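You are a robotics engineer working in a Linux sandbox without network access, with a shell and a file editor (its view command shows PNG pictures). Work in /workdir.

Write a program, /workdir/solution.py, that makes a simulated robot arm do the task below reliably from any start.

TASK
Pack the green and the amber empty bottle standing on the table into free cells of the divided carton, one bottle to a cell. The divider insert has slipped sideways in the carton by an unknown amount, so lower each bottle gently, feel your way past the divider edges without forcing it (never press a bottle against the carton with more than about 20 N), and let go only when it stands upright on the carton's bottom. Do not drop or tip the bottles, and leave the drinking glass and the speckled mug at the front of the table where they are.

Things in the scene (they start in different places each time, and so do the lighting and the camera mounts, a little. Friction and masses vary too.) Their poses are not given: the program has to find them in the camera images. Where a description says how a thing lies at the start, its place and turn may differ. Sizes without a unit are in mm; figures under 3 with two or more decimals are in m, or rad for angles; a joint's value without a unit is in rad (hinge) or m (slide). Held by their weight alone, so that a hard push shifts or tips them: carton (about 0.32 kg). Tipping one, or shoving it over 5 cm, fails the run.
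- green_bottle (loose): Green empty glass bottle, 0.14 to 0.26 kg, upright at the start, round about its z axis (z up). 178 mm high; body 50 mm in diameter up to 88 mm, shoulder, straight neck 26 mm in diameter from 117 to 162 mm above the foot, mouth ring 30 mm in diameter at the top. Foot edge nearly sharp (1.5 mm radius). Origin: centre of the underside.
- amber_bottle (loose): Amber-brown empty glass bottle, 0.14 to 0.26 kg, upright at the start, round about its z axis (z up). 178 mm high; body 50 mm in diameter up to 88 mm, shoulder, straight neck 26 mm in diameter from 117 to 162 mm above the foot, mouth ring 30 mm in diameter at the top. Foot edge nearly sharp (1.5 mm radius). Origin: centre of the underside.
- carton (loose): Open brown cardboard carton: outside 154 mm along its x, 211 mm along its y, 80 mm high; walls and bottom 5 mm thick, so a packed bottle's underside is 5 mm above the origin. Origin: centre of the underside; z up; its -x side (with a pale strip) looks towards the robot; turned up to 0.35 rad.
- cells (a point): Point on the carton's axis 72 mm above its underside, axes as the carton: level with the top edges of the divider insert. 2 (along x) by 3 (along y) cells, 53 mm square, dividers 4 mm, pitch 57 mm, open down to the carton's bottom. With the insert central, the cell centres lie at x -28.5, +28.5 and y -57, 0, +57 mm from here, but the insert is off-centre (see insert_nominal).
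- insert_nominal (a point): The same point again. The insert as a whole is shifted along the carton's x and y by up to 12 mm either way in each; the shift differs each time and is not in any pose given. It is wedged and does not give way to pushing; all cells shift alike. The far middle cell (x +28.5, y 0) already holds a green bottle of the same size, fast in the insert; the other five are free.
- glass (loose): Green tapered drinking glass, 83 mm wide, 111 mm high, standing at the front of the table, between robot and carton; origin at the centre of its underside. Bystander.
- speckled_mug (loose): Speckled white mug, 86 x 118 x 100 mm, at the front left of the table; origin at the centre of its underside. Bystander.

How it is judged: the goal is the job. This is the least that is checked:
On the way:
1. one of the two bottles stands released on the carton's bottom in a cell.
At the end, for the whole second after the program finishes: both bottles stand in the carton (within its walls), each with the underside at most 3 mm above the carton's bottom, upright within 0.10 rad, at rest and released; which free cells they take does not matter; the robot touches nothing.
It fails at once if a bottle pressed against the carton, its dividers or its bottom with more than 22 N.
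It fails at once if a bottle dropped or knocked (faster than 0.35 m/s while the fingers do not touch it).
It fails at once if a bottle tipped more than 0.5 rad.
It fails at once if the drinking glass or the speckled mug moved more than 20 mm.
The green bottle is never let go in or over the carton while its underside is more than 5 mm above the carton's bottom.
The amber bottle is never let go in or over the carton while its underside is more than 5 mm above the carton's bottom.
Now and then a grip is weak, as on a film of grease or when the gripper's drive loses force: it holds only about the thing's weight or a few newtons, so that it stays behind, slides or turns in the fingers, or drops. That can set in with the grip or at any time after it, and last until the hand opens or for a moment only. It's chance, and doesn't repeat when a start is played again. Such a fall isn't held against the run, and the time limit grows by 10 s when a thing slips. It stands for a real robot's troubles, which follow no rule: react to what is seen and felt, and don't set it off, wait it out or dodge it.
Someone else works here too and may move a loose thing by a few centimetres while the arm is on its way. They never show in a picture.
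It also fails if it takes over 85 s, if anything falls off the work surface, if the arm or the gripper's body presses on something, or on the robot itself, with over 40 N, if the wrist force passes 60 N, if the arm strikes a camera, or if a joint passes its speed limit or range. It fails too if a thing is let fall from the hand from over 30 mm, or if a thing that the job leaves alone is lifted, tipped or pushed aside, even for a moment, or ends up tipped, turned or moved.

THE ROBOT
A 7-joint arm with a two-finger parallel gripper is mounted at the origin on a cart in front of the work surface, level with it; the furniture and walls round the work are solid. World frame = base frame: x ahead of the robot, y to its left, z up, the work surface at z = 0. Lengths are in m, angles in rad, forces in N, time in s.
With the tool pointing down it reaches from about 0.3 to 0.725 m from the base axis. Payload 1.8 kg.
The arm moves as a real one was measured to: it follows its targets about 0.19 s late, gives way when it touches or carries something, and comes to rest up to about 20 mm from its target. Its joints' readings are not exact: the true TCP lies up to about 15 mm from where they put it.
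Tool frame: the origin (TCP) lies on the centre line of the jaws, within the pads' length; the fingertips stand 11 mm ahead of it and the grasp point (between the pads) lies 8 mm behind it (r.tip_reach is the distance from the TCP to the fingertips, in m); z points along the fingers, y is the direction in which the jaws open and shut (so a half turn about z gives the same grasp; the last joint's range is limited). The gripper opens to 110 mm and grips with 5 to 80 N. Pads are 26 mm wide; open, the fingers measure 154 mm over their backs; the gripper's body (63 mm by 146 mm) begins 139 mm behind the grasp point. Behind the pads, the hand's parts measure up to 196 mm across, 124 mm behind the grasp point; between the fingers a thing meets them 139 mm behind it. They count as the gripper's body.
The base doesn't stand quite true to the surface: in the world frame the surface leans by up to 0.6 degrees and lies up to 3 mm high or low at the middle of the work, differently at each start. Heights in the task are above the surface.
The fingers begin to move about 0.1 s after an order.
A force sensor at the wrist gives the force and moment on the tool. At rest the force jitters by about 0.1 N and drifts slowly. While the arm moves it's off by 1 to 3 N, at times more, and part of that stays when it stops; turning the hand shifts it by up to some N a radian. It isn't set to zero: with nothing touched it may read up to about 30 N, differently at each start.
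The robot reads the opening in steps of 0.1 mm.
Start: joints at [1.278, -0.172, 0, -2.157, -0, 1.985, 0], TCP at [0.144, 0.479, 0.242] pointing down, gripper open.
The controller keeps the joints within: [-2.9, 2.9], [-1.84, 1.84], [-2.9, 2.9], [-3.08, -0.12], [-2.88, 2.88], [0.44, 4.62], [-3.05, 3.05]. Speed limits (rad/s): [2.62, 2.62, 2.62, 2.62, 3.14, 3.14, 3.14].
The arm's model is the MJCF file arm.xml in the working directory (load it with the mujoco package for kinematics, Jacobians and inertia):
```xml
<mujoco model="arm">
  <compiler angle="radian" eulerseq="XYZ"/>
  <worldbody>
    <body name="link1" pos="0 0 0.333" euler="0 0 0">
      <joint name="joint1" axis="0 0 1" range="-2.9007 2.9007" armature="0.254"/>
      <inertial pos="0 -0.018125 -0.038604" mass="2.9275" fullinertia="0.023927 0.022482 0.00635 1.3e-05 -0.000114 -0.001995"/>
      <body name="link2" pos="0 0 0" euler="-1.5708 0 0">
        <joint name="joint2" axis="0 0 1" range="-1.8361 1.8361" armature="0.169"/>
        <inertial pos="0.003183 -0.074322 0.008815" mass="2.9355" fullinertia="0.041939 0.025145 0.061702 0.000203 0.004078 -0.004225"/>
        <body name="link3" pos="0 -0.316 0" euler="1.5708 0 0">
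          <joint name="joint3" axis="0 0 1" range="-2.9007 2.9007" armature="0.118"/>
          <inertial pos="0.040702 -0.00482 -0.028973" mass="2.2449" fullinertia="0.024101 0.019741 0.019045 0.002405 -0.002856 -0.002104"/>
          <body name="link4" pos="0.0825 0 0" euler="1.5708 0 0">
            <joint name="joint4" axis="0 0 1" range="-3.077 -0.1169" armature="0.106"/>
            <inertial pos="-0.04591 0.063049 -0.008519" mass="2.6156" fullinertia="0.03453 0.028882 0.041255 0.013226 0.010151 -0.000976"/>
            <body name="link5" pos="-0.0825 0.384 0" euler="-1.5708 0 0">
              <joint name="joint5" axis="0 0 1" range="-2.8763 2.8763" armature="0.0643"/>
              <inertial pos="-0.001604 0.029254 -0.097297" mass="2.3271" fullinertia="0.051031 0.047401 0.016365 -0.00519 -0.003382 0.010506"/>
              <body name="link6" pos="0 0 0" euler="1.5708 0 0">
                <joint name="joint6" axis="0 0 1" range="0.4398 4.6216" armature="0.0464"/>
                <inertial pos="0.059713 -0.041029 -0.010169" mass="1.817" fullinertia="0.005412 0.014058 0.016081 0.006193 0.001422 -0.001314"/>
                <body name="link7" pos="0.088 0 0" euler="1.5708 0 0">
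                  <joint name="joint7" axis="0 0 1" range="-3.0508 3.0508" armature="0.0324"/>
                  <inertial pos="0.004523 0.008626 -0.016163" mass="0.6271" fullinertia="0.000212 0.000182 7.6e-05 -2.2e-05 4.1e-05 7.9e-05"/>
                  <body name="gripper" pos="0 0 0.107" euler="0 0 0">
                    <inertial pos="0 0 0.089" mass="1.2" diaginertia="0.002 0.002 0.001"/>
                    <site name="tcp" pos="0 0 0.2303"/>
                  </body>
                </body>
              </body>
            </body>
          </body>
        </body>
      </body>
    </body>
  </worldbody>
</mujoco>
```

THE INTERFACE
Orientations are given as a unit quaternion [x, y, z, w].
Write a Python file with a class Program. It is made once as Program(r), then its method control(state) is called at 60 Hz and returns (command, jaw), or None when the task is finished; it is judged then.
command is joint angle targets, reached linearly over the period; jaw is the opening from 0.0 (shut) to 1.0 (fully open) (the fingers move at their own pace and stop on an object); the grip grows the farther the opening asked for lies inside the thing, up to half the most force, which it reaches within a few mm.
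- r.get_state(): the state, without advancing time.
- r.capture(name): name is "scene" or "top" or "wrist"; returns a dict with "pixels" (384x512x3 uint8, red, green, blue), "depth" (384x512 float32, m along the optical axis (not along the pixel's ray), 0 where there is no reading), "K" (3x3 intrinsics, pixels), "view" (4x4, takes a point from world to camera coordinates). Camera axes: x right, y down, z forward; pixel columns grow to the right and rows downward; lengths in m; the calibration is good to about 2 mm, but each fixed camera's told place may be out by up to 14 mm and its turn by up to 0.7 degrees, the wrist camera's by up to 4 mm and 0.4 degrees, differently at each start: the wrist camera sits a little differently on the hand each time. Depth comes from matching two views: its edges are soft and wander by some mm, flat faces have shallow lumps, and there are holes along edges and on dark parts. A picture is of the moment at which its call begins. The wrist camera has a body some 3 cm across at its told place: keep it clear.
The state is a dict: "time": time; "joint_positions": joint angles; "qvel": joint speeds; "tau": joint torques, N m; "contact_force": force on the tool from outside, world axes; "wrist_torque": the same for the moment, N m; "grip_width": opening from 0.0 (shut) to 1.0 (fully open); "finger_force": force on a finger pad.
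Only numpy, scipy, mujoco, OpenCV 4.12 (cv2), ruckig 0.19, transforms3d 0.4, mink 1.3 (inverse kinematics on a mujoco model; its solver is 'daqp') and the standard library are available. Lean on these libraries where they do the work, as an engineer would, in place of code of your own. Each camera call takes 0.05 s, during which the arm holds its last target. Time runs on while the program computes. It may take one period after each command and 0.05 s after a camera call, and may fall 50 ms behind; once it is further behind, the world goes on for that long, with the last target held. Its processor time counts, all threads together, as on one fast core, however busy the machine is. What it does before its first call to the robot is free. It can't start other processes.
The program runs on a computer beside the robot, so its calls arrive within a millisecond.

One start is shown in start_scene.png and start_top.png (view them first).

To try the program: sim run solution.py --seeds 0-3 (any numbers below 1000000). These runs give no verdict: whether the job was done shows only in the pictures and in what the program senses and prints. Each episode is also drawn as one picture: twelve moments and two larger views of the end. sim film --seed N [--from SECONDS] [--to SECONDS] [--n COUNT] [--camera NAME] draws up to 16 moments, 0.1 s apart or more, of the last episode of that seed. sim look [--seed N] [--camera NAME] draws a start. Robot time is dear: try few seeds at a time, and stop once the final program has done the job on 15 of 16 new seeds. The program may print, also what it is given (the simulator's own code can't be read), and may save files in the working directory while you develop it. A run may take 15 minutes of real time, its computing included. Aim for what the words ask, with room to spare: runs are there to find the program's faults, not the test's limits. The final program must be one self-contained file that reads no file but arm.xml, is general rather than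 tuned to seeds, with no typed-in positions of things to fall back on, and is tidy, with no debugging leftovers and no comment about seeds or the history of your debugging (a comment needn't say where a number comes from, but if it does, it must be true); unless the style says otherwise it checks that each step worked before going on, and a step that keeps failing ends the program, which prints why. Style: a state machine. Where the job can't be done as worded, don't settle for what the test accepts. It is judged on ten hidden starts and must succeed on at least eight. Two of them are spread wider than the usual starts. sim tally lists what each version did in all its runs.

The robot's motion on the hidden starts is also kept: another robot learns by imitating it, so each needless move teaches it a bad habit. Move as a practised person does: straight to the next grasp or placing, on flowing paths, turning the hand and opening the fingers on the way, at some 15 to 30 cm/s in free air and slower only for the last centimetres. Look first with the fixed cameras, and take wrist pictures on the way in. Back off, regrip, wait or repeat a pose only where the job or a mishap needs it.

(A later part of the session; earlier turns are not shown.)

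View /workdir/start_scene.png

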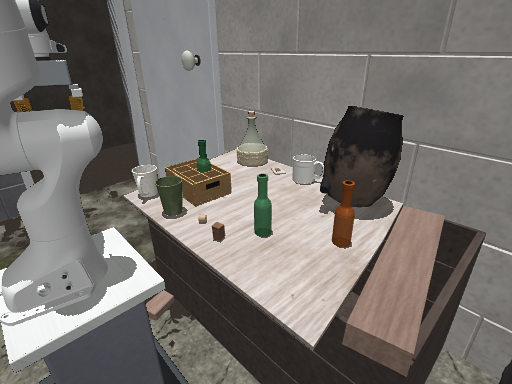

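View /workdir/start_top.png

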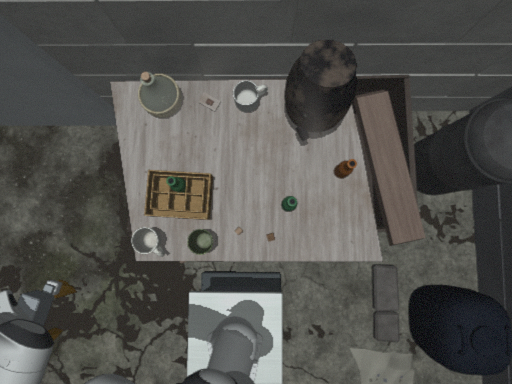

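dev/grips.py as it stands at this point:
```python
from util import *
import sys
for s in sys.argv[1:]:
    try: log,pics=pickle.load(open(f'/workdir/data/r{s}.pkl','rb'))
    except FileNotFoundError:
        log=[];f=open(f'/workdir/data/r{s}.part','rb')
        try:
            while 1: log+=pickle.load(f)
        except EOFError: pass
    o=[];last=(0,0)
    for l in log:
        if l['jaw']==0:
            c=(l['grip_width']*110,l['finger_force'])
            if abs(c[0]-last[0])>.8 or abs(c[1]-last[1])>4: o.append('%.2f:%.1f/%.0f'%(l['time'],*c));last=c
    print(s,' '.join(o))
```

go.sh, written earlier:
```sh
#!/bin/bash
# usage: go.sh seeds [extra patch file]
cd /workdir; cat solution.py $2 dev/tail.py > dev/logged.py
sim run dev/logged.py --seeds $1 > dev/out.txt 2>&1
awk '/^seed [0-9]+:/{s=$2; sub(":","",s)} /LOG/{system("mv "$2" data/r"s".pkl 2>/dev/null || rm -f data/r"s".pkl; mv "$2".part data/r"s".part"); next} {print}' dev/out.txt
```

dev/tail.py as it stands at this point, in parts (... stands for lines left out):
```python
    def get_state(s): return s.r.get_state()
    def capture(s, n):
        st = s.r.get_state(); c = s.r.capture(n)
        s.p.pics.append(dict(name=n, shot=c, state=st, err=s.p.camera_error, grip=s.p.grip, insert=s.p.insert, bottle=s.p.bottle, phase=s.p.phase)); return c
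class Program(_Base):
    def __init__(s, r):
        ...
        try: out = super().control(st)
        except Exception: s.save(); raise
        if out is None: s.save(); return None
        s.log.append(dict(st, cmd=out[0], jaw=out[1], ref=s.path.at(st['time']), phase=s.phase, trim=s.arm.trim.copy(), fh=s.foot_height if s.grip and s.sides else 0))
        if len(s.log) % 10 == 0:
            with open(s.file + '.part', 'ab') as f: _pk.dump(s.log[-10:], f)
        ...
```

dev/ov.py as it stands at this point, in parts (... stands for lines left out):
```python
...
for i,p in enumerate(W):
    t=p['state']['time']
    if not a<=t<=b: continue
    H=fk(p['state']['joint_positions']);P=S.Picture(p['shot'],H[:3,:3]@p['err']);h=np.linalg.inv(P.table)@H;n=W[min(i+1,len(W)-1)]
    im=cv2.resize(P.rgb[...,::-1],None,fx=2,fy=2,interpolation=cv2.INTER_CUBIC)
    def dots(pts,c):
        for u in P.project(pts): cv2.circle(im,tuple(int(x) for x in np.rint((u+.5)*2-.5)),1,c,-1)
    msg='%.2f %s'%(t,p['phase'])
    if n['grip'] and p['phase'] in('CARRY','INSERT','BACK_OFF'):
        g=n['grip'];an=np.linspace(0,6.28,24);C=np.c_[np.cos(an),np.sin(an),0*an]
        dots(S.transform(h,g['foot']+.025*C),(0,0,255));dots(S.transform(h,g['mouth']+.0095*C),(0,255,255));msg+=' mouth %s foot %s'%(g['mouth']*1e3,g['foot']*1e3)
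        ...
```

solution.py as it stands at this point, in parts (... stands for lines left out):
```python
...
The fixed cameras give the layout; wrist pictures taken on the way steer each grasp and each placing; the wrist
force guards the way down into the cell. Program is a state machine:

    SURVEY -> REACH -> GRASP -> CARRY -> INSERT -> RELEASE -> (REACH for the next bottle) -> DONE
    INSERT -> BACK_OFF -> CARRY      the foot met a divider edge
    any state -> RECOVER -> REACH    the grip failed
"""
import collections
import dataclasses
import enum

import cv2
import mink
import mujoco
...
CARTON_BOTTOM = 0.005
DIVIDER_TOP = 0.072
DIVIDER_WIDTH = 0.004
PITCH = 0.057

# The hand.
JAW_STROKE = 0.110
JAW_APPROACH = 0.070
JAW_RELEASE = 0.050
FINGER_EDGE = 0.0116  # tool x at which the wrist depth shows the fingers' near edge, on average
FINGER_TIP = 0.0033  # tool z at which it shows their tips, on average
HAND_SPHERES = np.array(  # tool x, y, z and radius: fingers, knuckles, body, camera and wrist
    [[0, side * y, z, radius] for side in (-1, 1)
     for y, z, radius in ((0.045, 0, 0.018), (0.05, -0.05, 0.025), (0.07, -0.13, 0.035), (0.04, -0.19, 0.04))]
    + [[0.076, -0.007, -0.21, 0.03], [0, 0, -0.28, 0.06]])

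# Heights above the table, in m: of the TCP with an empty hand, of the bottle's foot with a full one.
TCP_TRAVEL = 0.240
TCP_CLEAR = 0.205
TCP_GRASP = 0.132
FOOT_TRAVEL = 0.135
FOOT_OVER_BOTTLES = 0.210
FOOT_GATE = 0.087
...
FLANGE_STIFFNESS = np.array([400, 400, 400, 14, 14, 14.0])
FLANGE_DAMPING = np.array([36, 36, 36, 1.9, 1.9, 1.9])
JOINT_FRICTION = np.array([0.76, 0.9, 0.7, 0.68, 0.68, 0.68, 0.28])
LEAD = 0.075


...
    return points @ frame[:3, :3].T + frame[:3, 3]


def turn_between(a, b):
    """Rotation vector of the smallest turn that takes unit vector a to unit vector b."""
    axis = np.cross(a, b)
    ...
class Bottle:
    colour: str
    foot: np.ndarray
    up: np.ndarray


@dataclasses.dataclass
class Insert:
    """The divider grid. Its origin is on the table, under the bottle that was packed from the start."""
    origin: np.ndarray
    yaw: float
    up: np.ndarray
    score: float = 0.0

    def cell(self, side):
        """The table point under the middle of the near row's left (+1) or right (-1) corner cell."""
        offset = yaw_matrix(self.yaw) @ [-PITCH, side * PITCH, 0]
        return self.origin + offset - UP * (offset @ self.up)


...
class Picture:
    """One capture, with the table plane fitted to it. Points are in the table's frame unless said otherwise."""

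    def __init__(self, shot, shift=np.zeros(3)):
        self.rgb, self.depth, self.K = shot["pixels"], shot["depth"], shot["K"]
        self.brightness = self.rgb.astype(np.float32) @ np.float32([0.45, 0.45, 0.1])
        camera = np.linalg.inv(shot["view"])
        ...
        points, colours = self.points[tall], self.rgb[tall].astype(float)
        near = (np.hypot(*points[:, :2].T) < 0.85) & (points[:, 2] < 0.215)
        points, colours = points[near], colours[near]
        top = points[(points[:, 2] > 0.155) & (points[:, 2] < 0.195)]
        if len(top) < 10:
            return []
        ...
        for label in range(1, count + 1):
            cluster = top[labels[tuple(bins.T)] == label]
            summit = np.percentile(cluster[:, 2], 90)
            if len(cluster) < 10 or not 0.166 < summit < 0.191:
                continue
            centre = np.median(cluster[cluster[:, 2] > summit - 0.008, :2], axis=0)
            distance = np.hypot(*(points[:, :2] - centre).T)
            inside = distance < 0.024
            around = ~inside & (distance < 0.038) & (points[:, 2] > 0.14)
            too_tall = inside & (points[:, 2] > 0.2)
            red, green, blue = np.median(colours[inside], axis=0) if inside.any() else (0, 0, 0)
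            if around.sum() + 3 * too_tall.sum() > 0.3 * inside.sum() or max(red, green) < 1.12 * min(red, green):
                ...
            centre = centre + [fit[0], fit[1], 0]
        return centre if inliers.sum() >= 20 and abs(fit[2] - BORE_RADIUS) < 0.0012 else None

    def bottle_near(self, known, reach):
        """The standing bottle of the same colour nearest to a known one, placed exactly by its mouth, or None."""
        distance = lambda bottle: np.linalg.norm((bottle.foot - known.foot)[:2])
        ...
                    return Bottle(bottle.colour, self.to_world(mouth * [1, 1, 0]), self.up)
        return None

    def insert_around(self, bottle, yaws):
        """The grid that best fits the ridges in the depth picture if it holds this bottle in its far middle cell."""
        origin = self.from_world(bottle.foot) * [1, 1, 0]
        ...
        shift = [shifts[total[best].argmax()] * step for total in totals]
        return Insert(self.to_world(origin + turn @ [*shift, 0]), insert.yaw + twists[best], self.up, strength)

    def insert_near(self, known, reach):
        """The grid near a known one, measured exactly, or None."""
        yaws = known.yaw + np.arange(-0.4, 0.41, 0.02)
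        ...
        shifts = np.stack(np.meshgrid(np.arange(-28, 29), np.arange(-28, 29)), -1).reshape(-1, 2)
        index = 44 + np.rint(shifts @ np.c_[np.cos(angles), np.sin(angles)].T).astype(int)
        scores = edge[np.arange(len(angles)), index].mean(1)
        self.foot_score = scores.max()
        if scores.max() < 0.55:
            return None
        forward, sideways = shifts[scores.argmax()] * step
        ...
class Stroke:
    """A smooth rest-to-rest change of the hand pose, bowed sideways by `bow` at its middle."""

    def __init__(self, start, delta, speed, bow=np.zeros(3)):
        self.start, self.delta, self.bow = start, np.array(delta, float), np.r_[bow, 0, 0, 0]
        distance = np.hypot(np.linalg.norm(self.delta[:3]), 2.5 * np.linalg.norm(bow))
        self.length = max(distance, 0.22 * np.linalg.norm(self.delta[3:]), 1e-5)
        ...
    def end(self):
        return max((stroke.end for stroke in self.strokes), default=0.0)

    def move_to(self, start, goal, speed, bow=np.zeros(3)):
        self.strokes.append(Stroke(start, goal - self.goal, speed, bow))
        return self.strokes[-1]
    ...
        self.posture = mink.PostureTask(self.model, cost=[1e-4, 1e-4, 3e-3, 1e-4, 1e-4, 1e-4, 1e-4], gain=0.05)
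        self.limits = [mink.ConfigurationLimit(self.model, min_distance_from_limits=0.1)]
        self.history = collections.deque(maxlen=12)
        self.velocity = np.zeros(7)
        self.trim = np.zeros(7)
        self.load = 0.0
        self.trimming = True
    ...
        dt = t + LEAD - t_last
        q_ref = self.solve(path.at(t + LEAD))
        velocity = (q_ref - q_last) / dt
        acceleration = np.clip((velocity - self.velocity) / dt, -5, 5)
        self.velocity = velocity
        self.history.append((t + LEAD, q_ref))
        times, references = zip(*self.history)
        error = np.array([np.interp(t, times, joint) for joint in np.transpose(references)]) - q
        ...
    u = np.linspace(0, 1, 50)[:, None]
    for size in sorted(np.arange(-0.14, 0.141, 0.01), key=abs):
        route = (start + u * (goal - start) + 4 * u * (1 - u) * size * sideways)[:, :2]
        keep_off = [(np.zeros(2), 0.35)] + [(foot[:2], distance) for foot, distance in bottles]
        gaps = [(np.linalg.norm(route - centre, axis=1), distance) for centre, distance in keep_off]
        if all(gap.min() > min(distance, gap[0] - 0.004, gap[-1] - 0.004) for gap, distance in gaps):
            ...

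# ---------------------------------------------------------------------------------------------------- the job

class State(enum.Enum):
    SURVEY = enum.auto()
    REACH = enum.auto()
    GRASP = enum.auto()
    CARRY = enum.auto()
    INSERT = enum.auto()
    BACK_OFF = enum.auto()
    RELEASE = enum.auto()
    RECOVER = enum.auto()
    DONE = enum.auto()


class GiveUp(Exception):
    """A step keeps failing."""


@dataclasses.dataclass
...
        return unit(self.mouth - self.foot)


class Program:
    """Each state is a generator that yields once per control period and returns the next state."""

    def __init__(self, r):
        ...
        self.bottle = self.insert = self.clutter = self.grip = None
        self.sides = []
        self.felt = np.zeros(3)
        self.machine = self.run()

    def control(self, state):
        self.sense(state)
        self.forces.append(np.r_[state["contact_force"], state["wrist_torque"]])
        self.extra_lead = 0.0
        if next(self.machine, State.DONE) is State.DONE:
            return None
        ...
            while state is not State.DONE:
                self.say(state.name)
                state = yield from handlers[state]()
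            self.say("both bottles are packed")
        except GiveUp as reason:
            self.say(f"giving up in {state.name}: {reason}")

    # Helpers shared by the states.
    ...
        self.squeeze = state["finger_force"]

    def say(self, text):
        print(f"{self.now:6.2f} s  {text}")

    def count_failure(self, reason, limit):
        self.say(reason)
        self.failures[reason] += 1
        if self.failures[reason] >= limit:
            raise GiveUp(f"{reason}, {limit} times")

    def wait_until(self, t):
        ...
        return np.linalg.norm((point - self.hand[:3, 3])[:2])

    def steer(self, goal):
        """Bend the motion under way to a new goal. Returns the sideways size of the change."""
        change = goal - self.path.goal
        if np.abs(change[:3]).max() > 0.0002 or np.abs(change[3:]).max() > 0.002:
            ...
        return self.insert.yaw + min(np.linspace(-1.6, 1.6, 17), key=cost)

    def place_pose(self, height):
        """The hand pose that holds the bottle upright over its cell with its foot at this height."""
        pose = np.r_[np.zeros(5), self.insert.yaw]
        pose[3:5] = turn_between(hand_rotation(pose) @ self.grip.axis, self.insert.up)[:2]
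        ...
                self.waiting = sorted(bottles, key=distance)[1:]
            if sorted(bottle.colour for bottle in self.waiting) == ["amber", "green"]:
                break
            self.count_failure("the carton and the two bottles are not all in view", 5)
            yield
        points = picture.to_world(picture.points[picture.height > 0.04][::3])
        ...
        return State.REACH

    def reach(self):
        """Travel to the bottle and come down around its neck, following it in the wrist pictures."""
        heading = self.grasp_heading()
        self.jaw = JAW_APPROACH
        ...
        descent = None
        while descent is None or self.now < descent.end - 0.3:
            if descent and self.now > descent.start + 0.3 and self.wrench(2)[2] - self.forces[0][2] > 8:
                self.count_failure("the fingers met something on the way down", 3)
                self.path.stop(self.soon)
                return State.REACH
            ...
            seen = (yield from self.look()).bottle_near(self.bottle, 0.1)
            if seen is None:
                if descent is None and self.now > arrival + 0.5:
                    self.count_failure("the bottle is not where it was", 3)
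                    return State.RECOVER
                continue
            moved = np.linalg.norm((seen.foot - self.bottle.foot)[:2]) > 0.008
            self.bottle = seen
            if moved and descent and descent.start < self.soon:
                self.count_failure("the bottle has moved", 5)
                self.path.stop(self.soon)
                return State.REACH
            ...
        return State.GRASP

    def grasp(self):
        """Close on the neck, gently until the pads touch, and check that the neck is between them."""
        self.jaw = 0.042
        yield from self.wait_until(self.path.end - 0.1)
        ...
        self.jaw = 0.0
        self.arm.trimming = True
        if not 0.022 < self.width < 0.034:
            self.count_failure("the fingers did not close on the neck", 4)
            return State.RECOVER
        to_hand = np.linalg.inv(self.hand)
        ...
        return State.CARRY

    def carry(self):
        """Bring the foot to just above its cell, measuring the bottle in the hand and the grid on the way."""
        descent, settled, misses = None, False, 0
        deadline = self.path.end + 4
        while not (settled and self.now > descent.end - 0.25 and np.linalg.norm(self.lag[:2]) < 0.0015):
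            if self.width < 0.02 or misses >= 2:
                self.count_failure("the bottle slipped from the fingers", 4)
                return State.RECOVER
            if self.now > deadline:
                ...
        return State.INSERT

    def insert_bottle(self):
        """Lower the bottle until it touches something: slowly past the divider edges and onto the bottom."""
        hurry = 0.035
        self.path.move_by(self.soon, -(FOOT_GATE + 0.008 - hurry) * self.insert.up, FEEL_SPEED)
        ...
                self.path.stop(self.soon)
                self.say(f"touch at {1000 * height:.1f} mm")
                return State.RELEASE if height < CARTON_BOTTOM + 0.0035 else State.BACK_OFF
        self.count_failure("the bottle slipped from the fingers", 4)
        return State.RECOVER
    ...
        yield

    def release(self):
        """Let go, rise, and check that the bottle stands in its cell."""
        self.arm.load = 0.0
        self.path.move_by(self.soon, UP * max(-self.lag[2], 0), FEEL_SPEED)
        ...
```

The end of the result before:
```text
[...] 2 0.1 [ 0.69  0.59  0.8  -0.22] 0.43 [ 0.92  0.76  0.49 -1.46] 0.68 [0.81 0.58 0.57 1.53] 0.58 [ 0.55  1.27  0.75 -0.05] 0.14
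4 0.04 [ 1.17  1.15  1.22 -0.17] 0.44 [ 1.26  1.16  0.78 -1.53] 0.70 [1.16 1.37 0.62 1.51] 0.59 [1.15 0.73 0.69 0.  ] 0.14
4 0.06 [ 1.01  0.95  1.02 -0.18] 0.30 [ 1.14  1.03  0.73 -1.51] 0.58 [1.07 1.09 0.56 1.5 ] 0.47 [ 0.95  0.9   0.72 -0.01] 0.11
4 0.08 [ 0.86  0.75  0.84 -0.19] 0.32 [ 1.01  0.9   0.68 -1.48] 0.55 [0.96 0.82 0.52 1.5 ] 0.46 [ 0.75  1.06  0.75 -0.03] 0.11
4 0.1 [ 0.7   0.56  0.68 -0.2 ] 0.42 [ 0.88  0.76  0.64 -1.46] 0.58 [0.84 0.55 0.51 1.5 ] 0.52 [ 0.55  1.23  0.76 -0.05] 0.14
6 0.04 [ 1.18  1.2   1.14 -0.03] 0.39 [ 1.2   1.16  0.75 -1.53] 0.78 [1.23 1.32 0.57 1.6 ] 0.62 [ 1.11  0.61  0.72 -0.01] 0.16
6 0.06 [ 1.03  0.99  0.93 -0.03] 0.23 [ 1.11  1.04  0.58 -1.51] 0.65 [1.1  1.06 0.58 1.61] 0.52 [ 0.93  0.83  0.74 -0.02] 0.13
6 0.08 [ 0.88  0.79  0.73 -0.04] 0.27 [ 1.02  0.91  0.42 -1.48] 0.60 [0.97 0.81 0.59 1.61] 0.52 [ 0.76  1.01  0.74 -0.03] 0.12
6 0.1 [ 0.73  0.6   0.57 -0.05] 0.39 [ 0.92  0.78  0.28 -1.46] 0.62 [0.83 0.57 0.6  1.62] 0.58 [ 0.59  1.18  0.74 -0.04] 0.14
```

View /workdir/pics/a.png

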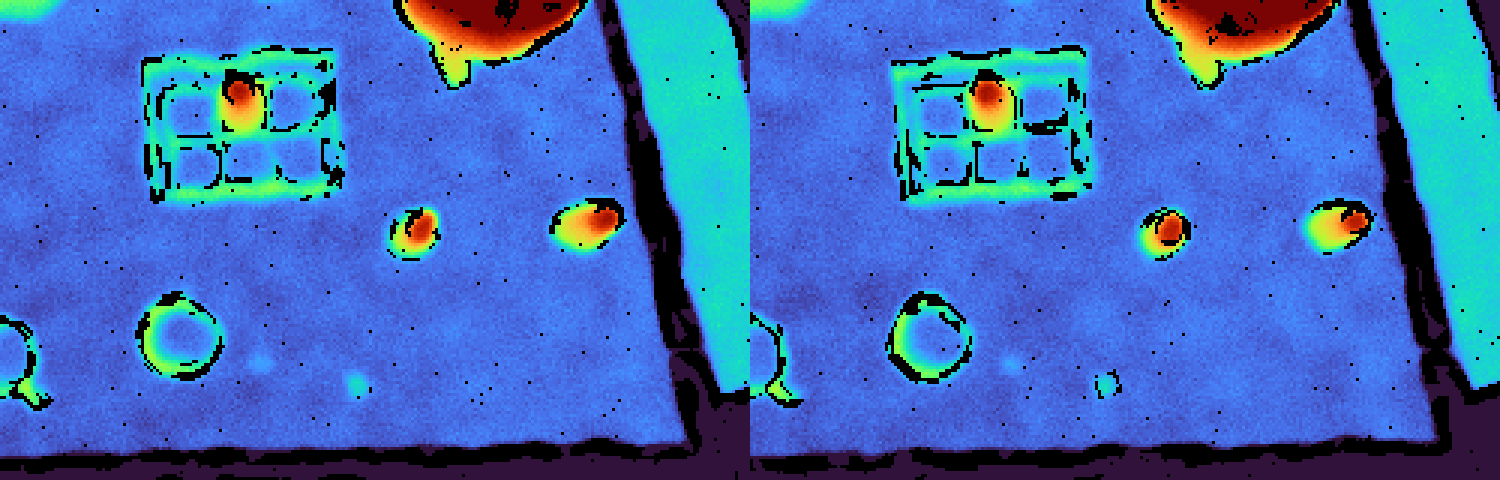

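```bash
cd /workdir; cat > dev/edit1.py <<'E'
s=open('/workdir/solution.py').read()
def rep(a,b):
    global s
    assert s.count(a)==1,a
    s=s.replace(a,b)
def between(a,b,new):
    global s
    i=s.index(a);j=s.index(b,i) if b else len(s)
    s=s[:i]+new+s[j:]
between('    SURVEY -> REACH','"""\nimport','''    SURVEY -> REACH -> GRASP -> LIFT -> CARRY -> INSERT -> FEEL -> RELEASE -> REACH (next bottle) or DONE
    FEEL -> CARRY or INSERT       the foot met a divider edge, or binds in the cell
    LIFT -> SET_DOWN -> REACH     the grip is weak: put the bottle back and take it again
    any -> SEARCH -> REACH        the bottle is not where it should be
''')
rep('FINGER_EDGE = 0.0116','FINGER_EDGE = 0.012');rep('FINGER_TIP = 0.0033','FINGER_TIP = 0.002')
rep('HAND_SPHERES = np','''WRIST_CAMERA = np.array([0.076, -0.007, -0.21])
PAD_CENTRE = -0.008  # tool z
FORCE_SENSOR = -0.2303  # tool z
FIRM_SQUEEZE = 15.0
HAND_SPHERES = np''')
rep('[[0.076, -0.007, -0.21, 0.03], ','[[*WRIST_CAMERA, 0.03], ')
rep('FOOT_TRAVEL = 0.135','FOOT_TRAVEL = 0.140')
rep('LEAD = 0.075','LEAD = 0.085')
rep('PITCH = 0.057\n','''PITCH = 0.057
# Cells as (x, y) in pitches from the one that is taken from the start.
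TAKEN_CELL = (0, 0)
NEAR_CORNERS = [(-1, -1), (-1, 1)]
FREE_CELLS = NEAR_CORNERS + [(0, -1), (0, 1), (-1, 0)]
''')
rep('''    up: np.ndarray


@data''','''    up: np.ndarray
    seen_height: float = BOTTLE_HEIGHT


@data''')
between('    def cell(self, side):','        return self.origin + offset','''    def cell(self, index):
        """The table point under the middle of a cell."""
        offset = yaw_matrix(self.yaw) @ np.r_[index, 0] * PITCH
''')
rep('''shift=np.zeros(3)):
        self.rgb, self.depth, self.K = shot["pixels"], shot["depth"], shot["K"]''','''shift=np.zeros(3), depth_scale=1.0):
        self.rgb, self.depth, self.K = shot["pixels"], shot["depth"] * np.float32(depth_scale), shot["K"]''')
rep('''            inside = distance < 0.024
            around = ~inside & (distance < 0.038) & (points[:, 2] > 0.14)''','''            inside = distance < 0.027
            around = ~inside & (distance < 0.04) & (points[:, 2] > 0.15)''')
rep('0.166 < summit < 0.191','0.163 < summit < 0.196');rep('(points[:, 2] < 0.195)]','(points[:, 2] < 0.2)]');rep('inside & (points[:, 2] > 0.2)','inside & (points[:, 2] > 0.203)')
between('    def bottle_near','    def insert_around','''    def bottle_at(self, rough):
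        """A roughly known standing bottle placed exactly by its mouth, or None."""
        mouth = self.mouth(self.from_world(rough.foot) * [1, 1, 0] + BOTTLE_HEIGHT * UP, 0.009)
        if mouth is None or abs(mouth[2] - BOTTLE_HEIGHT) > 0.009:
            return None
        return Bottle(rough.colour, self.to_world(mouth * [1, 1, 0]), self.up, mouth[2])

    def bottle_near(self, known, others):
        """A known bottle, which may have been moved, or None. `others` are the places of the other bottles."""
        found = self.bottle_at(known)
        if found:
            return found
        for bottle in self.standing_bottles():
            moved = level_distance(bottle.foot, known.foot)
            if bottle.colour == known.colour and moved < min([0.1] + [level_distance(bottle.foot, o) for o in others]):
                return self.bottle_at(bottle) or bottle
        return None

''')
between('    def insert_near','    def foot(','''    def insert_near(self, known):
        """The grid near a known one, measured exactly, or None."""
        yaws = known.yaw + np.arange(-0.4, 0.41, 0.02)
        grids = [self.insert_around(bottle, yaws) for bottle in self.standing_bottles()
                 if bottle.colour == "green" and level_distance(bottle.foot, known.origin) < 0.1]
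        best = max(grids, key=lambda grid: grid.score, default=None)
        return self.refine_insert(best) if best and best.score > 0.04 else None

''')
rep("        self.foot_score = scores.max()\n","")
rep('''def turn_between''','''def level_distance(a, b):
    return np.linalg.norm((a - b)[..., :2], axis=-1)


def turn_between''')
rep('''        acceleration = np.clip((velocity - self.velocity) / dt, -5, 5)
        self.velocity = velocity
''','''        acceleration = np.clip(2 * (velocity - self.velocity) / (dt + self.last_dt), -5, 5)
        self.velocity, self.last_dt = velocity, dt
        velocity = velocity + acceleration * dt / 2
''')
rep("        self.velocity = np.zeros(7)\n","        self.velocity, self.last_dt = np.zeros(7), 1.0\n")
between('class State(enum','class GiveUp','''class State(enum.Enum):
    SURVEY = enum.auto()
    REACH = enum.auto()
    GRASP = enum.auto()
    LIFT = enum.auto()
    CARRY = enum.auto()
    INSERT = enum.auto()
    FEEL = enum.auto()
    RELEASE = enum.auto()
    SET_DOWN = enum.auto()
    SEARCH = enum.auto()
    DONE = enum.auto()


''')
between('class Program:',None,open('/workdir/dev/prog.txt').read())
open('/workdir/solution.py','w').write(s)
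E
cat > dev/prog.txt <<'E'
class Program:
    """Each state is a generator that yields once per control period and returns the next state."""

    def __init__(self, r):
        self.robot = r
        self.arm = Arm()
        self.path = None
        self.jaw = JAW_STROKE
        self.extra_lead = 0.0
        self.last_look = -1.0
        self.camera_error = np.zeros(3)
        self.depth_scales = [1.0]
        self.wrenches = collections.deque(maxlen=45)
        self.failures = collections.Counter()
        self.clutter = None  # everything on the table but the bottles
        self.insert = None
        self.filled = [TAKEN_CELL]
        self.waiting = []
        self.bottle = None  # the one being packed, its cell, and how it is held and carried
        self.cell = None
        self.grip = None
        self.carry_height = FOOT_TRAVEL
        self.place_turn = 0.0
        self.felt_offset = np.zeros(3)
        self.sense(r.get_state())
        self.machine = self.run()

    def control(self, state):
        self.sense(state)
        self.wrenches.append(np.r_[state["contact_force"], state["wrist_torque"]])
        self.extra_lead = 0.0
        if next(self.machine, State.DONE) is State.DONE:
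            return None
        self.sense(self.robot.get_state())
        return self.arm.command(self.now, self.q, self.path, self.extra_lead), self.jaw / JAW_STROKE

    def run(self):
        handlers = {State.SURVEY: self.survey, State.REACH: self.reach, State.GRASP: self.grasp,
                    State.LIFT: self.lift, State.CARRY: self.carry, State.INSERT: self.lower, State.FEEL: self.feel,
                    State.RELEASE: self.release, State.SET_DOWN: self.set_down, State.SEARCH: self.search}
        state = State.SURVEY
        try:
            while state is not State.DONE:
                self.say(state.name)
                state = yield from handlers[state]()
            self.say("both bottles are packed")
        except GiveUp as reason:
            self.say(f"giving up in {state.name}: {reason}")
            self.path.stop(self.soon)
        yield from self.wait_until(self.path.end)

    # Sensing.

    def sense(self, state):
        self.now, self.q = state["time"], state["joint_positions"]
        self.soon = self.now + LEAD
        self.hand = self.arm.hand(self.q)
        self.width = state["grip_width"] * JAW_STROKE
        self.squeeze = state["finger_force"]

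    def wrench(self, samples):
        return np.mean(list(self.wrenches)[-samples:], axis=0)

    def usual_lift_force(self):
        return np.median(self.wrenches, axis=0)[2]

    @property
    def lag(self):
        return self.path.at(self.now)[:3] - self.hand[:3, 3]

    @property
    def hand_is_empty(self):
        return self.width < 0.018

    @property
    def foot_height(self):
        return (transform(self.hand, self.grip.foot) - self.insert.cell(self.cell)) @ self.insert.up

    @property
    def other_bottles(self):
        return [bottle.foot for bottle in self.waiting] + [self.insert.cell(cell) for cell in self.filled]

    @property
    def look_due(self):
        return self.now > self.last_look + LOOK_INTERVAL

    def look(self):
        """Take a wrist picture. Returns it with the hand's frame in the picture's coordinates."""
        self.extra_lead = 0.025  # the arm holds this target while the picture is taken
        yield
        hand, scale = self.hand, np.median(self.depth_scales)
        error = self.camera_error + (scale - 1) * WRIST_CAMERA  # the fingers were seen with the unscaled depth
        picture = Picture(self.robot.capture("wrist"), hand[:3, :3] @ error, scale)
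        self.sense(self.robot.get_state())
        self.last_look = self.now
        return picture, np.linalg.inv(picture.table) @ hand

    def measure_grip(self, picture, hand):
        """Update where the bottle sits in the hand. Returns False if its mouth is not between the fingers."""
        old, to_hand = self.grip, np.linalg.inv(hand)
        for slide in (0, 0.015, 0.03, -0.015):
            mouth = picture.mouth(transform(hand, old.mouth - slide * old.axis), 0.009)
            if mouth is not None:
                break
        if mouth is None or transform(to_hand, mouth)[2] > 0.008:
            return False
        axis = old.axis
        if max(old.mouth[2], transform(to_hand, mouth)[2]) < PAD_CENTRE - 0.02:
            pivot = old.mouth + old.axis * (PAD_CENTRE - old.mouth[2]) / old.axis[2]
            axis = unit(transform(to_hand, mouth) - pivot)
        guess = mouth - BOTTLE_HEIGHT * hand[:3, :3] @ axis
        for swing in (0, 0.011, -0.011):
            foot = picture.foot(mouth, guess + swing * hand[:3, 0])
            if foot is not None:
                break
        self.grip = Grip(transform(to_hand, mouth), transform(to_hand, guess if foot is None else foot))
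        return True

    def measure_insert(self, picture):
        """Update where the grid is. Returns how far the chosen cell has moved, or None if the grid is not seen."""
        seen = picture.insert_near(self.insert)
        if seen is None:
            return None
        moved = level_distance(seen.cell(self.cell), self.insert.cell(self.cell))
        self.insert = seen
        return moved

    # Planning.

    def roomy_turn(self, foot):
        """The least turn from the carton's heading at which the hand has room around a bottle standing here."""
        necks = cKDTree([other + height * UP for other in self.other_bottles for height in np.arange(0.11, 0.18, 0.01)])

        def cost(turn):
            rotation = hand_rotation(np.r_[np.zeros(5), self.insert.yaw + turn])
            centres = foot + TCP_GRASP * UP + HAND_SPHERES[:, :3] @ rotation.T
            room = np.minimum(self.clutter.query(centres)[0] - 0.012, necks.query(centres)[0] - 0.015)
            return abs(turn) + 100 * max(0.012 - (room - HAND_SPHERES[:, 3]).min(), 0)

        return min(np.linspace(-1.6, 1.6, 17), key=cost)

    def grasp_pose(self, heading, height):
        return np.r_[self.bottle.foot + height * self.bottle.up, turn_between(UP, self.bottle.up)[:2], heading]

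    def place_pose(self, height):
        """The hand pose that holds the bottle upright over its cell with its foot at this height."""
        pose = np.r_[np.zeros(5), self.insert.yaw + self.place_turn]
        pose[3:5] = turn_between(hand_rotation(pose) @ self.grip.axis, self.insert.up)[:2]
        foot = self.insert.cell(self.cell) + self.felt_offset + height * self.insert.up
        pose[:3] = foot - hand_rotation(pose) @ self.grip.foot
        return pose

    def steer(self, goal):
        """Bend the motion under way to a new goal. Returns the sideways size of the change."""
        change = goal - self.path.goal
        if np.abs(change[:3]).max() > 0.0002 or np.abs(change[3:]).max() > 0.002:
            self.path.move_to(self.soon, goal, APPROACH_SPEED)
        return np.linalg.norm(change[:2])

    def rise_to(self, z, clear):
        """Make the hand rise to z if it is bound for somewhere lower. Returns when it will be above `clear`."""
        if self.path.goal[2] < clear:
            self.path.move_by(self.soon, UP * (z - self.path.goal[2]), TRAVEL_SPEED)
        times = np.arange(self.soon, self.path.end, 0.02)
        return max((t for t in times if self.path.at(t)[2] < clear), default=self.soon)

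    def wait_until(self, t):
        while self.now < t:
            yield

    def open_fingers(self):
        self.arm.load, self.arm.trimming, self.grip = 0.0, True, None
        self.jaw = JAW_RELEASE
        deadline = self.now + 1.5
        while self.width < 0.036:
            if self.now > deadline:
                raise GiveUp("the fingers do not open")
            yield

    def next_bottle(self):
        """Take up the next bottle. It goes to the corner cell that leaves the way free for the one after it."""
        self.failures.clear()
        if not self.waiting:
            return State.DONE
        self.bottle = self.waiting.pop(0)
        later = (self.waiting or [self.bottle])[0].foot
        self.cell = max((cell for cell in NEAR_CORNERS if cell not in self.filled),
                        key=lambda cell: level_distance(self.insert.cell(cell), later))
        return State.REACH

    def say(self, text):
        print(f"{self.now:6.2f} s  {text}")

    def count_failure(self, reason, limit):
        self.say(reason)
        self.failures[reason] += 1
        if self.failures[reason] >= limit:
            raise GiveUp(f"{reason}, {limit} times")

    def lost_bottle(self):
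        self.count_failure("the bottle slipped from the fingers", 5)
        self.path.stop(self.soon)
        return State.SEARCH

    # The states.

    def survey(self):
        """Calibrate the wrist camera on the fingers; find the bottles and the carton with a fixed camera."""
        self.arm.begin(self.now, self.q)
        self.path = Path(np.r_[self.hand[:3, 3], 0, 0, np.arctan2(self.hand[1, 0], self.hand[0, 0])])
        self.camera_error = wrist_camera_error(self.robot.capture("wrist"), self.hand)
        for camera in itertools.cycle(("top", "top", "scene")):
            picture = Picture(self.robot.capture(camera))
            bottles = picture.standing_bottles()
            grids = [picture.insert_around(bottle, np.arange(-0.7, 0.71, 0.02))
                     for bottle in bottles if bottle.colour == "green"]
            self.insert = max(grids, key=lambda grid: grid.score, default=None)
            if self.insert and self.insert.score > 0.02:
                self.waiting = sorted(bottles, key=lambda bottle: level_distance(bottle.foot, self.insert.origin))[1:]
                if sorted(bottle.colour for bottle in self.waiting) == ["amber", "green"]:
                    break
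            self.count_failure("the carton and the two bottles are not all in view", 9)
            yield
        points = picture.to_world(picture.points[picture.height > 0.04][::3])
        points = points[np.hypot(*points[:, :2].T) < 1.0]
        for bottle in bottles:
            points = points[level_distance(points, bottle.foot) > 0.04]
        self.clutter = cKDTree(points)
        yield
        return self.next_bottle()

    def reach(self):
        """Travel to the bottle and come down around its neck, following it in the wrist pictures."""
        heading = self.insert.yaw + self.roomy_turn(self.bottle.foot)
        table, start = self.bottle.foot[2], self.soon
        distance = level_distance(self.path.goal[:3], self.bottle.foot)
        hover = TCP_TRAVEL if distance > 0.08 else max(self.path.goal[2] - table, TCP_GRASP)
        if distance > 0.008:
            hover = max(hover, TCP_CLEAR + 0.005)
            start = self.rise_to(table + hover, table + TCP_CLEAR)
        else:
            heading = self.path.goal[5]
        goal = self.grasp_pose(heading, hover)
        arrival = self.path.move_to(start, goal, TRAVEL_SPEED, plan_route(self.path.goal[:3], goal[:3], [])).end
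        descent = None
        while descent is None or self.now < descent.end - 0.3:
            if self.now > start:
                self.jaw = JAW_APPROACH
            if descent and self.now > descent.start + 0.3 and self.wrench(3)[2] - self.usual_lift_force() > 7:
                self.count_failure("the fingers met something on the way down", 3)
                self.path.stop(self.soon)
                self.rise_to(table + TCP_TRAVEL, table + TCP_CLEAR)
                return State.SEARCH
            if not self.look_due or level_distance(self.hand[:3, 3], self.bottle.foot) > 0.22:
                yield
                continue
            picture, _ = yield from self.look()
            seen = picture.bottle_near(self.bottle, self.other_bottles)
            if seen is None:
                if descent is None and self.now > arrival + 0.5:
                    self.count_failure("the bottle is not where it was", 3)
                    return State.SEARCH
                continue
            if seen.seen_height:
                self.depth_scales.append(np.median(self.depth_scales) * BOTTLE_HEIGHT / seen.seen_height)
            moved = level_distance(seen.foot, self.bottle.foot) > 0.006
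            self.bottle = seen
            if moved and descent and descent.start > self.soon:
                self.path.strokes.remove(descent)
                descent = None
            if moved and descent and self.path.at(self.soon + 0.3)[2] < seen.foot[2] + TCP_CLEAR - 0.015:
                self.count_failure("the bottle has moved", 6)
                self.path.stop(self.soon)
                return State.REACH
            if moved and descent is None:
                heading = self.insert.yaw + self.roomy_turn(seen.foot)
            self.steer(self.grasp_pose(heading, TCP_GRASP if descent else hover))
            if descent is None:
                overlap = 0.45 if hover > TCP_CLEAR + 0.02 else 0.3
                begin = max(self.soon, self.path.end - overlap)
                descent = self.path.move_to(begin, self.grasp_pose(heading, TCP_GRASP), APPROACH_SPEED)
        return State.GRASP

    def grasp(self):
        """Close on the neck, gently until the pads touch, and check that the neck is between them."""
        self.jaw = 0.042
        yield from self.wait_until(self.path.end - 0.1)
        while self.jaw > 0.008 and self.squeeze < FIRM_SQUEEZE:
            self.jaw -= 0.001
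            yield
        self.jaw = 0.0
        if not 0.02 < self.width < 0.034:
            self.count_failure("the fingers did not close on the neck", 4)
            return State.SEARCH
        to_hand = np.linalg.inv(self.hand)
        self.grip = Grip(transform(to_hand, self.bottle.foot + BOTTLE_HEIGHT * self.bottle.up),
                         transform(to_hand, self.bottle.foot))
        return State.LIFT

    def lift(self):
        """Lift straight up, check that the bottle comes along, and lead into the carry."""
        self.arm.load, self.felt_offset = BOTTLE_WEIGHT, np.zeros(3)
        self.place_turn = self.roomy_turn(self.insert.cell(self.cell))
        route = self.bottle.foot, self.insert.cell(self.cell)
        bow = plan_route(*route, self.other_bottles)
        self.carry_height = FOOT_TRAVEL
        if bow is None:
            bow, self.carry_height = plan_route(*route, []), FOOT_OVER_BOTTLES
        rise = self.path.move_by(self.soon, self.carry_height * self.bottle.up, TRAVEL_SPEED)
        turn_off = rise.time_at(1 - 0.07 / self.carry_height)
        self.path.move_to(turn_off, self.place_pose(self.carry_height), TRAVEL_SPEED, bow)
        seat = self.grip.mouth[2]
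        while self.soon < turn_off + 0.05:
            held = True
            if self.look_due and self.now > rise.start + 0.2:
                held = self.measure_grip(*(yield from self.look()))
            else:
                yield
            if not held or self.grip.mouth[2] > seat + 0.008 or self.squeeze < FIRM_SQUEEZE:
                self.count_failure("the grip is weak", 6)
                self.path.stop(self.soon)
                return State.SET_DOWN
        return State.CARRY

    def carry(self):
        """Bring the foot to just above its cell, measuring the bottle in the hand and the grid on the way."""
        descent, settled, misses = None, False, 0
        deadline = self.path.end + 6
        while not (settled and self.now > descent.end - 0.3 and np.linalg.norm(self.lag[:2]) < 0.0015):
            if self.hand_is_empty or misses >= 3:
                return self.lost_bottle()
            if self.now > deadline:
                raise GiveUp("the bottle cannot be lined up with its cell")
            if descent and self.now > descent.start and self.wrench(3)[2] - self.usual_lift_force() > 7:
                self.path.stop(self.soon)
                return State.FEEL
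            if not self.look_due:
                yield
                continue
            picture, hand = yield from self.look()
            misses = 0 if self.measure_grip(picture, hand) else misses + 1
            near = level_distance(self.hand[:3, 3], self.insert.origin) < 0.25
            moved = self.measure_insert(picture) if near else None
            if moved is not None and moved > 0.006:
                self.felt_offset = np.zeros(3)
                if descent and descent.start > self.soon:
                    self.path.strokes.remove(descent)
                    descent = None
            change = self.steer(self.place_pose(FOOT_GATE if descent else self.carry_height))
            if descent is None and moved is not None:
                begin = max(self.soon, self.path.end - 0.45)
                descent = self.path.move_to(begin, self.place_pose(FOOT_GATE), APPROACH_SPEED)
            settled = moved is not None and not misses and change < 0.0012 and self.now > descent.end - 0.5
        return State.INSERT

    def lower(self):
        """Lower the bottle until it touches something: slowly past the divider edges and onto the bottom."""
        down, free = -self.insert.up, self.usual_lift_force()
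        depth = (self.place_pose(CARTON_BOTTOM - 0.012)[:3] - self.path.goal[:3]) @ down
        spurt = 0.026 if self.foot_height > DIVIDER_TOP else 0.0
        self.path.move_by(self.soon, (depth - spurt) * down, FEEL_SPEED)
        while self.now < self.path.end + 0.3 and self.wrench(3)[2] - free < TOUCH_FORCE:
            if self.hand_is_empty:
                return self.lost_bottle()
            self.arm.trimming = self.foot_height > DIVIDER_TOP
            if spurt and self.foot_height < DIVIDER_TOP - 0.005:
                self.path.move_by(self.soon, spurt * down, 2 * FEEL_SPEED)
                spurt = 0.0
            yield
        self.path.stop(self.soon)
        return State.FEEL

    def feel(self):
        """Tell what the foot has touched. If it is not the bottom, ease off and shift away from the touch."""
        self.arm.trimming = False
        picture, hand = yield from self.look()
        if not self.measure_grip(picture, hand):
            return self.lost_bottle()
        self.measure_insert(picture)
        foot = transform(hand, self.grip.foot)
        self.say(f"the foot touches {1000 * foot[2]:.1f} mm above the table")
        if foot[2] < CARTON_BOTTOM + 0.0025:
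            return State.RELEASE
        self.count_failure("the foot is held up", 8)
        yield from self.wait_until(self.now + 0.25)
        pressed = self.wrench(12)
        yield from self.wait_until(self.path.move_by(self.soon, (0.004 - self.lag[2]) * UP, APPROACH_SPEED).end + 0.3)
        self.arm.trimming = True
        force, torque = np.split(pressed - self.wrench(12), 2)
        if force[2] > 2:
            to_foot = self.hand[:3, :3] @ (self.grip.foot - FORCE_SENSOR * UP)
            contact = np.cross(UP, torque - np.cross(to_foot, force)) / force[2]
            self.say(f"DBG contact {contact*1e3} force {force} off {1e3*(picture.to_world(foot*[1,1,0])-self.insert.cell(self.cell))}")
            self.felt_offset -= 0.0015 * contact / max(np.linalg.norm(contact), BODY_RADIUS)
        if foot[2] < DIVIDER_TOP - 0.006:
            self.steer(self.place_pose(self.foot_height))
            return State.INSERT
        self.carry_height = max(FOOT_GATE, self.foot_height)
        self.path.move_by(self.soon, (self.carry_height - self.foot_height) * UP, APPROACH_SPEED)
        return State.CARRY

    def release(self):
        """Let go, rise, and check that the bottle stands in its cell."""
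        self.path.move_by(self.soon, UP * (0.001 - min(self.lag[2], 0)), APPROACH_SPEED)
        yield from self.open_fingers()
        rise = self.path.move_by(self.soon, (TCP_TRAVEL - TCP_GRASP) * self.insert.up, TRAVEL_SPEED)
        yield from self.wait_until(rise.time_at(0.1))
        picture, _ = yield from self.look()
        expected = picture.from_world(self.insert.cell(self.cell)) + (CARTON_BOTTOM + BOTTLE_HEIGHT) * UP
        mouth = picture.mouth(expected, 0.012)
        if mouth is None or abs(mouth[2] - expected[2]) > 0.003:
            self.count_failure("the bottle is not seen in its cell", 3)
            return State.SEARCH
        self.say(f"the {self.bottle.colour} bottle stands in its cell")
        self.say(f"DBG {(1000 * (mouth - expected)).round(1)}")
        self.filled.append(self.cell)
        return self.next_bottle()

    def set_down(self):
        """Stand a weakly held bottle back where it was lifted from, and let go of it."""
        deadline = self.now + 4
        while self.now < deadline:
            picture, hand = yield from self.look()
            if self.hand_is_empty or not self.measure_grip(picture, hand):
                return State.SEARCH
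            foot = transform(hand, self.grip.foot)
            if foot[2] < 0.002:
                self.bottle = Bottle(self.bottle.colour, picture.to_world(foot * [1, 1, 0]), picture.up)
                self.path.stop(self.soon)
                yield from self.open_fingers()
                return State.REACH
            goal = self.path.goal
            goal[2] = picture.to_world(hand[:3, 3])[2] - foot[2] - 0.001
            self.steer(goal)
            while not self.look_due:
                yield
        raise GiveUp("the bottle cannot be set down")

    def search(self):
        """Find the bottle again with an empty hand: it may stand on the table or in a cell."""
        yield from self.open_fingers()
        while True:
            yield from self.wait_until(max(self.path.end, self.now + 0.2))
            picture, _ = yield from self.look()
            self.measure_insert(picture)
            for cell in set(FREE_CELLS) - set(self.filled):
                seen = picture.bottle_at(Bottle(self.bottle.colour, self.insert.cell(cell), picture.up))
                if seen and seen.seen_height > BOTTLE_HEIGHT + CARTON_BOTTOM / 2:
                    self.say(f"the {self.bottle.colour} bottle stands in a cell")
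                    self.filled.append(cell)
                    self.rise_to(seen.foot[2] + TCP_TRAVEL, seen.foot[2] + TCP_CLEAR)
                    return self.next_bottle()
            found = picture.bottle_at(self.bottle)
            for camera in ("wrist", "top", "scene"):
                if found is None:
                    view = picture if camera == "wrist" else Picture(self.robot.capture(camera))
                    found = next((bottle for bottle in view.standing_bottles() if bottle.colour == self.bottle.colour
                                  and min(level_distance(bottle.foot, o) for o in self.other_bottles) > 0.045), None)
            if found:
                self.bottle = found
                return State.REACH
            self.count_failure("the bottle is not standing anywhere in view", 4)
            self.rise_to(self.bottle.foot[2] + TCP_TRAVEL, self.bottle.foot[2] + TCP_CLEAR)
E
python3 dev/edit1.py
python3 - <<'E'
s=open('/workdir/solution.py').read()
s=s.replace('import enum\n','import enum\nimport itertools\n').replace('seen_height: float = BOTTLE_HEIGHT','seen_height: float | None = None')
s=s.replace('''bow=np.zeros(3)):
        self.start, self.delta, self.bow = start, np.array(delta, float), np.r_[bow, 0, 0, 0]''','''bow=None):
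        bow = np.zeros(3) if bow is None else bow
        self.start, self.delta, self.bow = start, np.array(delta, float), np.r_[bow, 0, 0, 0]''').replace('speed, bow=np.zeros(3))','speed, bow=None)')
s=s.replace('[(foot[:2], distance) for foot, distance in bottles]','[(foot[:2], 0.072) for foot in bottles]')
s=s.replace("        self.sense(r.get_state())\n        self.machine","        self.machine")
open('/workdir/solution.py','w').write(s)
E
sed -i 's/if s.grip and s.sides else 0/if s.grip else 0/; s/err=s.p.camera_error,/err=s.p.camera_error+(np.median(s.p.depth_scales)-1)*WRIST_CAMERA, scale=np.median(s.p.depth_scales),/' dev/tail.py
sed -i "s/H\[:3,:3\]@p\['err'\])/H[:3,:3]@p['err'],p.get('scale',1))/; s/in('CARRY','INSERT','BACK_OFF')/in('CARRY','INSERT','FEEL','LIFT','SET_DOWN')/" dev/ov.py
cat > dev/f.sh <<'E'
grep -v -E ' s  (SURVEY|GRASP|INSERT|RELEASE|REACH|LIFT|FEEL|CARRY)$|stands in its cell|drawn, pic|printed:'
E
chmod +x dev/f.sh; dev/go.sh 7-10 | dev/f.sh; cd dev; python3 grips.py 7 8 9 10
```

```text
seed 7: ran (20.67 s, 0.23 s of it while the program computed)
  peaks (forces smoothed over 0.04 s; joint_speed as a share of its limit): {'wrist_N': 4.79, 'joint_speed': 0.3}
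      9.23 s  the foot touches 4.8 mm above the table
      9.82 s  DBG [ 2.  -1.2  0.4]
     18.18 s  the foot touches 5.0 mm above the table
     18.77 s  DBG [ 1.8 -1.4  0.3]
     18.77 s  both bottles are packed
seed 8: ran (21.56 s, 0.23 s of it while the program computed)
  peaks (forces smoothed over 0.04 s; joint_speed as a share of its limit): {'wrist_N': 4.52, 'joint_speed': 0.38}; upsets: ['green_bottle was moved 16 mm at 3.6 s']
      7.81 s  the foot touches 70.3 mm above the table
      7.81 s  the foot is held up
     10.61 s  the foot touches 47.1 mm above the table
     10.61 s  the foot is held up
     11.69 s  DBG contact [49.82022867 10.42555001 -0.        ] force [-1.32992913 -0.88426397  6.05910195] off [ 6.95967666 -1.5431185   0.07506609]
     12.19 s  the foot touches 47.6 mm above the table
     12.19 s  the foot is held up
     13.26 s  DBG contact [34.98412007 20.23357806 -0.        ] force [-1.67246481 -0.53303424  5.83548583] off [ 7.97021797 -0.9169946   0.07238094]
     13.79 s  the foot touches 47.6 mm above the table
     13.79 s  the foot is held up
     14.88 s  DBG contact [47.22591769 11.48307491 -0.        ] force [-1.32105938 -0.83424307  6.05208973] off [ 3.49887354 -1.1493882   0.01205561]
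     15.36 s  the foot touches 47.1 mm above the table
     15.36 s  the foot is held up
     16.43 s  DBG contact [27.03219363 21.29741917 -0.        ] force [-2.08089545  0.33321095  5.56982343] off [ 7.70946417 -0.99112871  0.07176252]
     16.98 s  the foot touches 46.6 mm above the table
     16.98 s  the foot is held up
     18.04 s  DBG contact [41.14256367 16.26683928 -0.        ] force [-1.67729764 -0.36739061  6.32174557] off [ 0.95831549 -3.60308234  0.0640763 ]
     18.54 s  the foot touches 47.3 mm above the table
     18.54 s  the foot is held up
     19.61 s  DBG contact [36.73791761 41.89989189 -0.        ] force [-1.95048923 -0.1606592   5.59715659] off [ 1.98728502 -3.3160615   0.06706008]
     20.14 s  the foot touches 45.9 mm above the table
     20.14 s  the foot is held up
     20.14 s  giving up in FEEL: the foot is held up, 8 times
seed 9: stopped at 24.21 s: the program stopped with an error, or used up its computing time (24.21 s, 0.17 s of it while the program computed)
  peaks (forces smoothed over 0.04 s; joint_speed as a share of its limit): {'wrist_N': 5.11, 'joint_speed': 0.37}; upsets: ['green_bottle was moved 22 mm at 4.0 s']
    Traceback (most recent call last):
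      File "/workdir/dev/logged.py", line 1030, in control
        if out is None: s.save(); return None
                        ~~~~~~^^
      File "/workdir/dev/logged.py", line 1026, in save
        _pk.dump((s.log, [{k: f(v) for k, v in p.items()} for p in s.pics]), open(s.file, 'wb'))
        ~~~~~~~~^^^^^^^^^^^^^^^^^^^^^^^^^^^^^^^^^^^^^^^^^^^^^^^^^^^^^^^^^^^^^^^^^^^^^^^^^^^^^^^^
    OSError: [Errno 27] File too large
      5.03 s  the fingers did not close on the neck
      5.03 s  SEARCH
      5.51 s  the bottle is not standing anywhere in view
     13.34 s  the foot touches 4.9 mm above the table
     13.93 s  DBG [ 2.3 -1.8  0.2]
     23.02 s  the foot touches 5.0 mm above the table
     23.61 s  DBG [ 1.8 -0.8  0.3]
     23.61 s  both bottles are packed
seed 10: ran (19.27 s, 0.38 s of it while the program computed)
  peaks (forces smoothed over 0.04 s; joint_speed as a share of its limit): {'wrist_N': 4.8, 'joint_speed': 0.38}
      8.14 s  the foot touches 4.9 mm above the table
      8.72 s  DBG [ 0.2  0.9 -0.4]
     16.61 s  the foot touches 5.0 mm above the table
     17.19 s  DBG [ 1.7 -1.9  0.2]
     17.19 s  both bottles are packed
4 run
7 4.40:26.4/16 4.42:25.7/39 13.25:26.4/17 13.27:25.7/39
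8 4.51:24.6/28 4.53:24.1/39
Traceback (most recent call last):
  File "/workdir/dev/grips.py", line 4, in <module>
    try: log,pics=pickle.load(open(f'/workdir/data/r{s}.pkl','rb'))
                  ~~~~~~~~~~~^^^^^^^^^^^^^^^^^^^^^^^^^^^^^^^^^^^^^^
_pickle.UnpicklingError: pickle data was truncated
```

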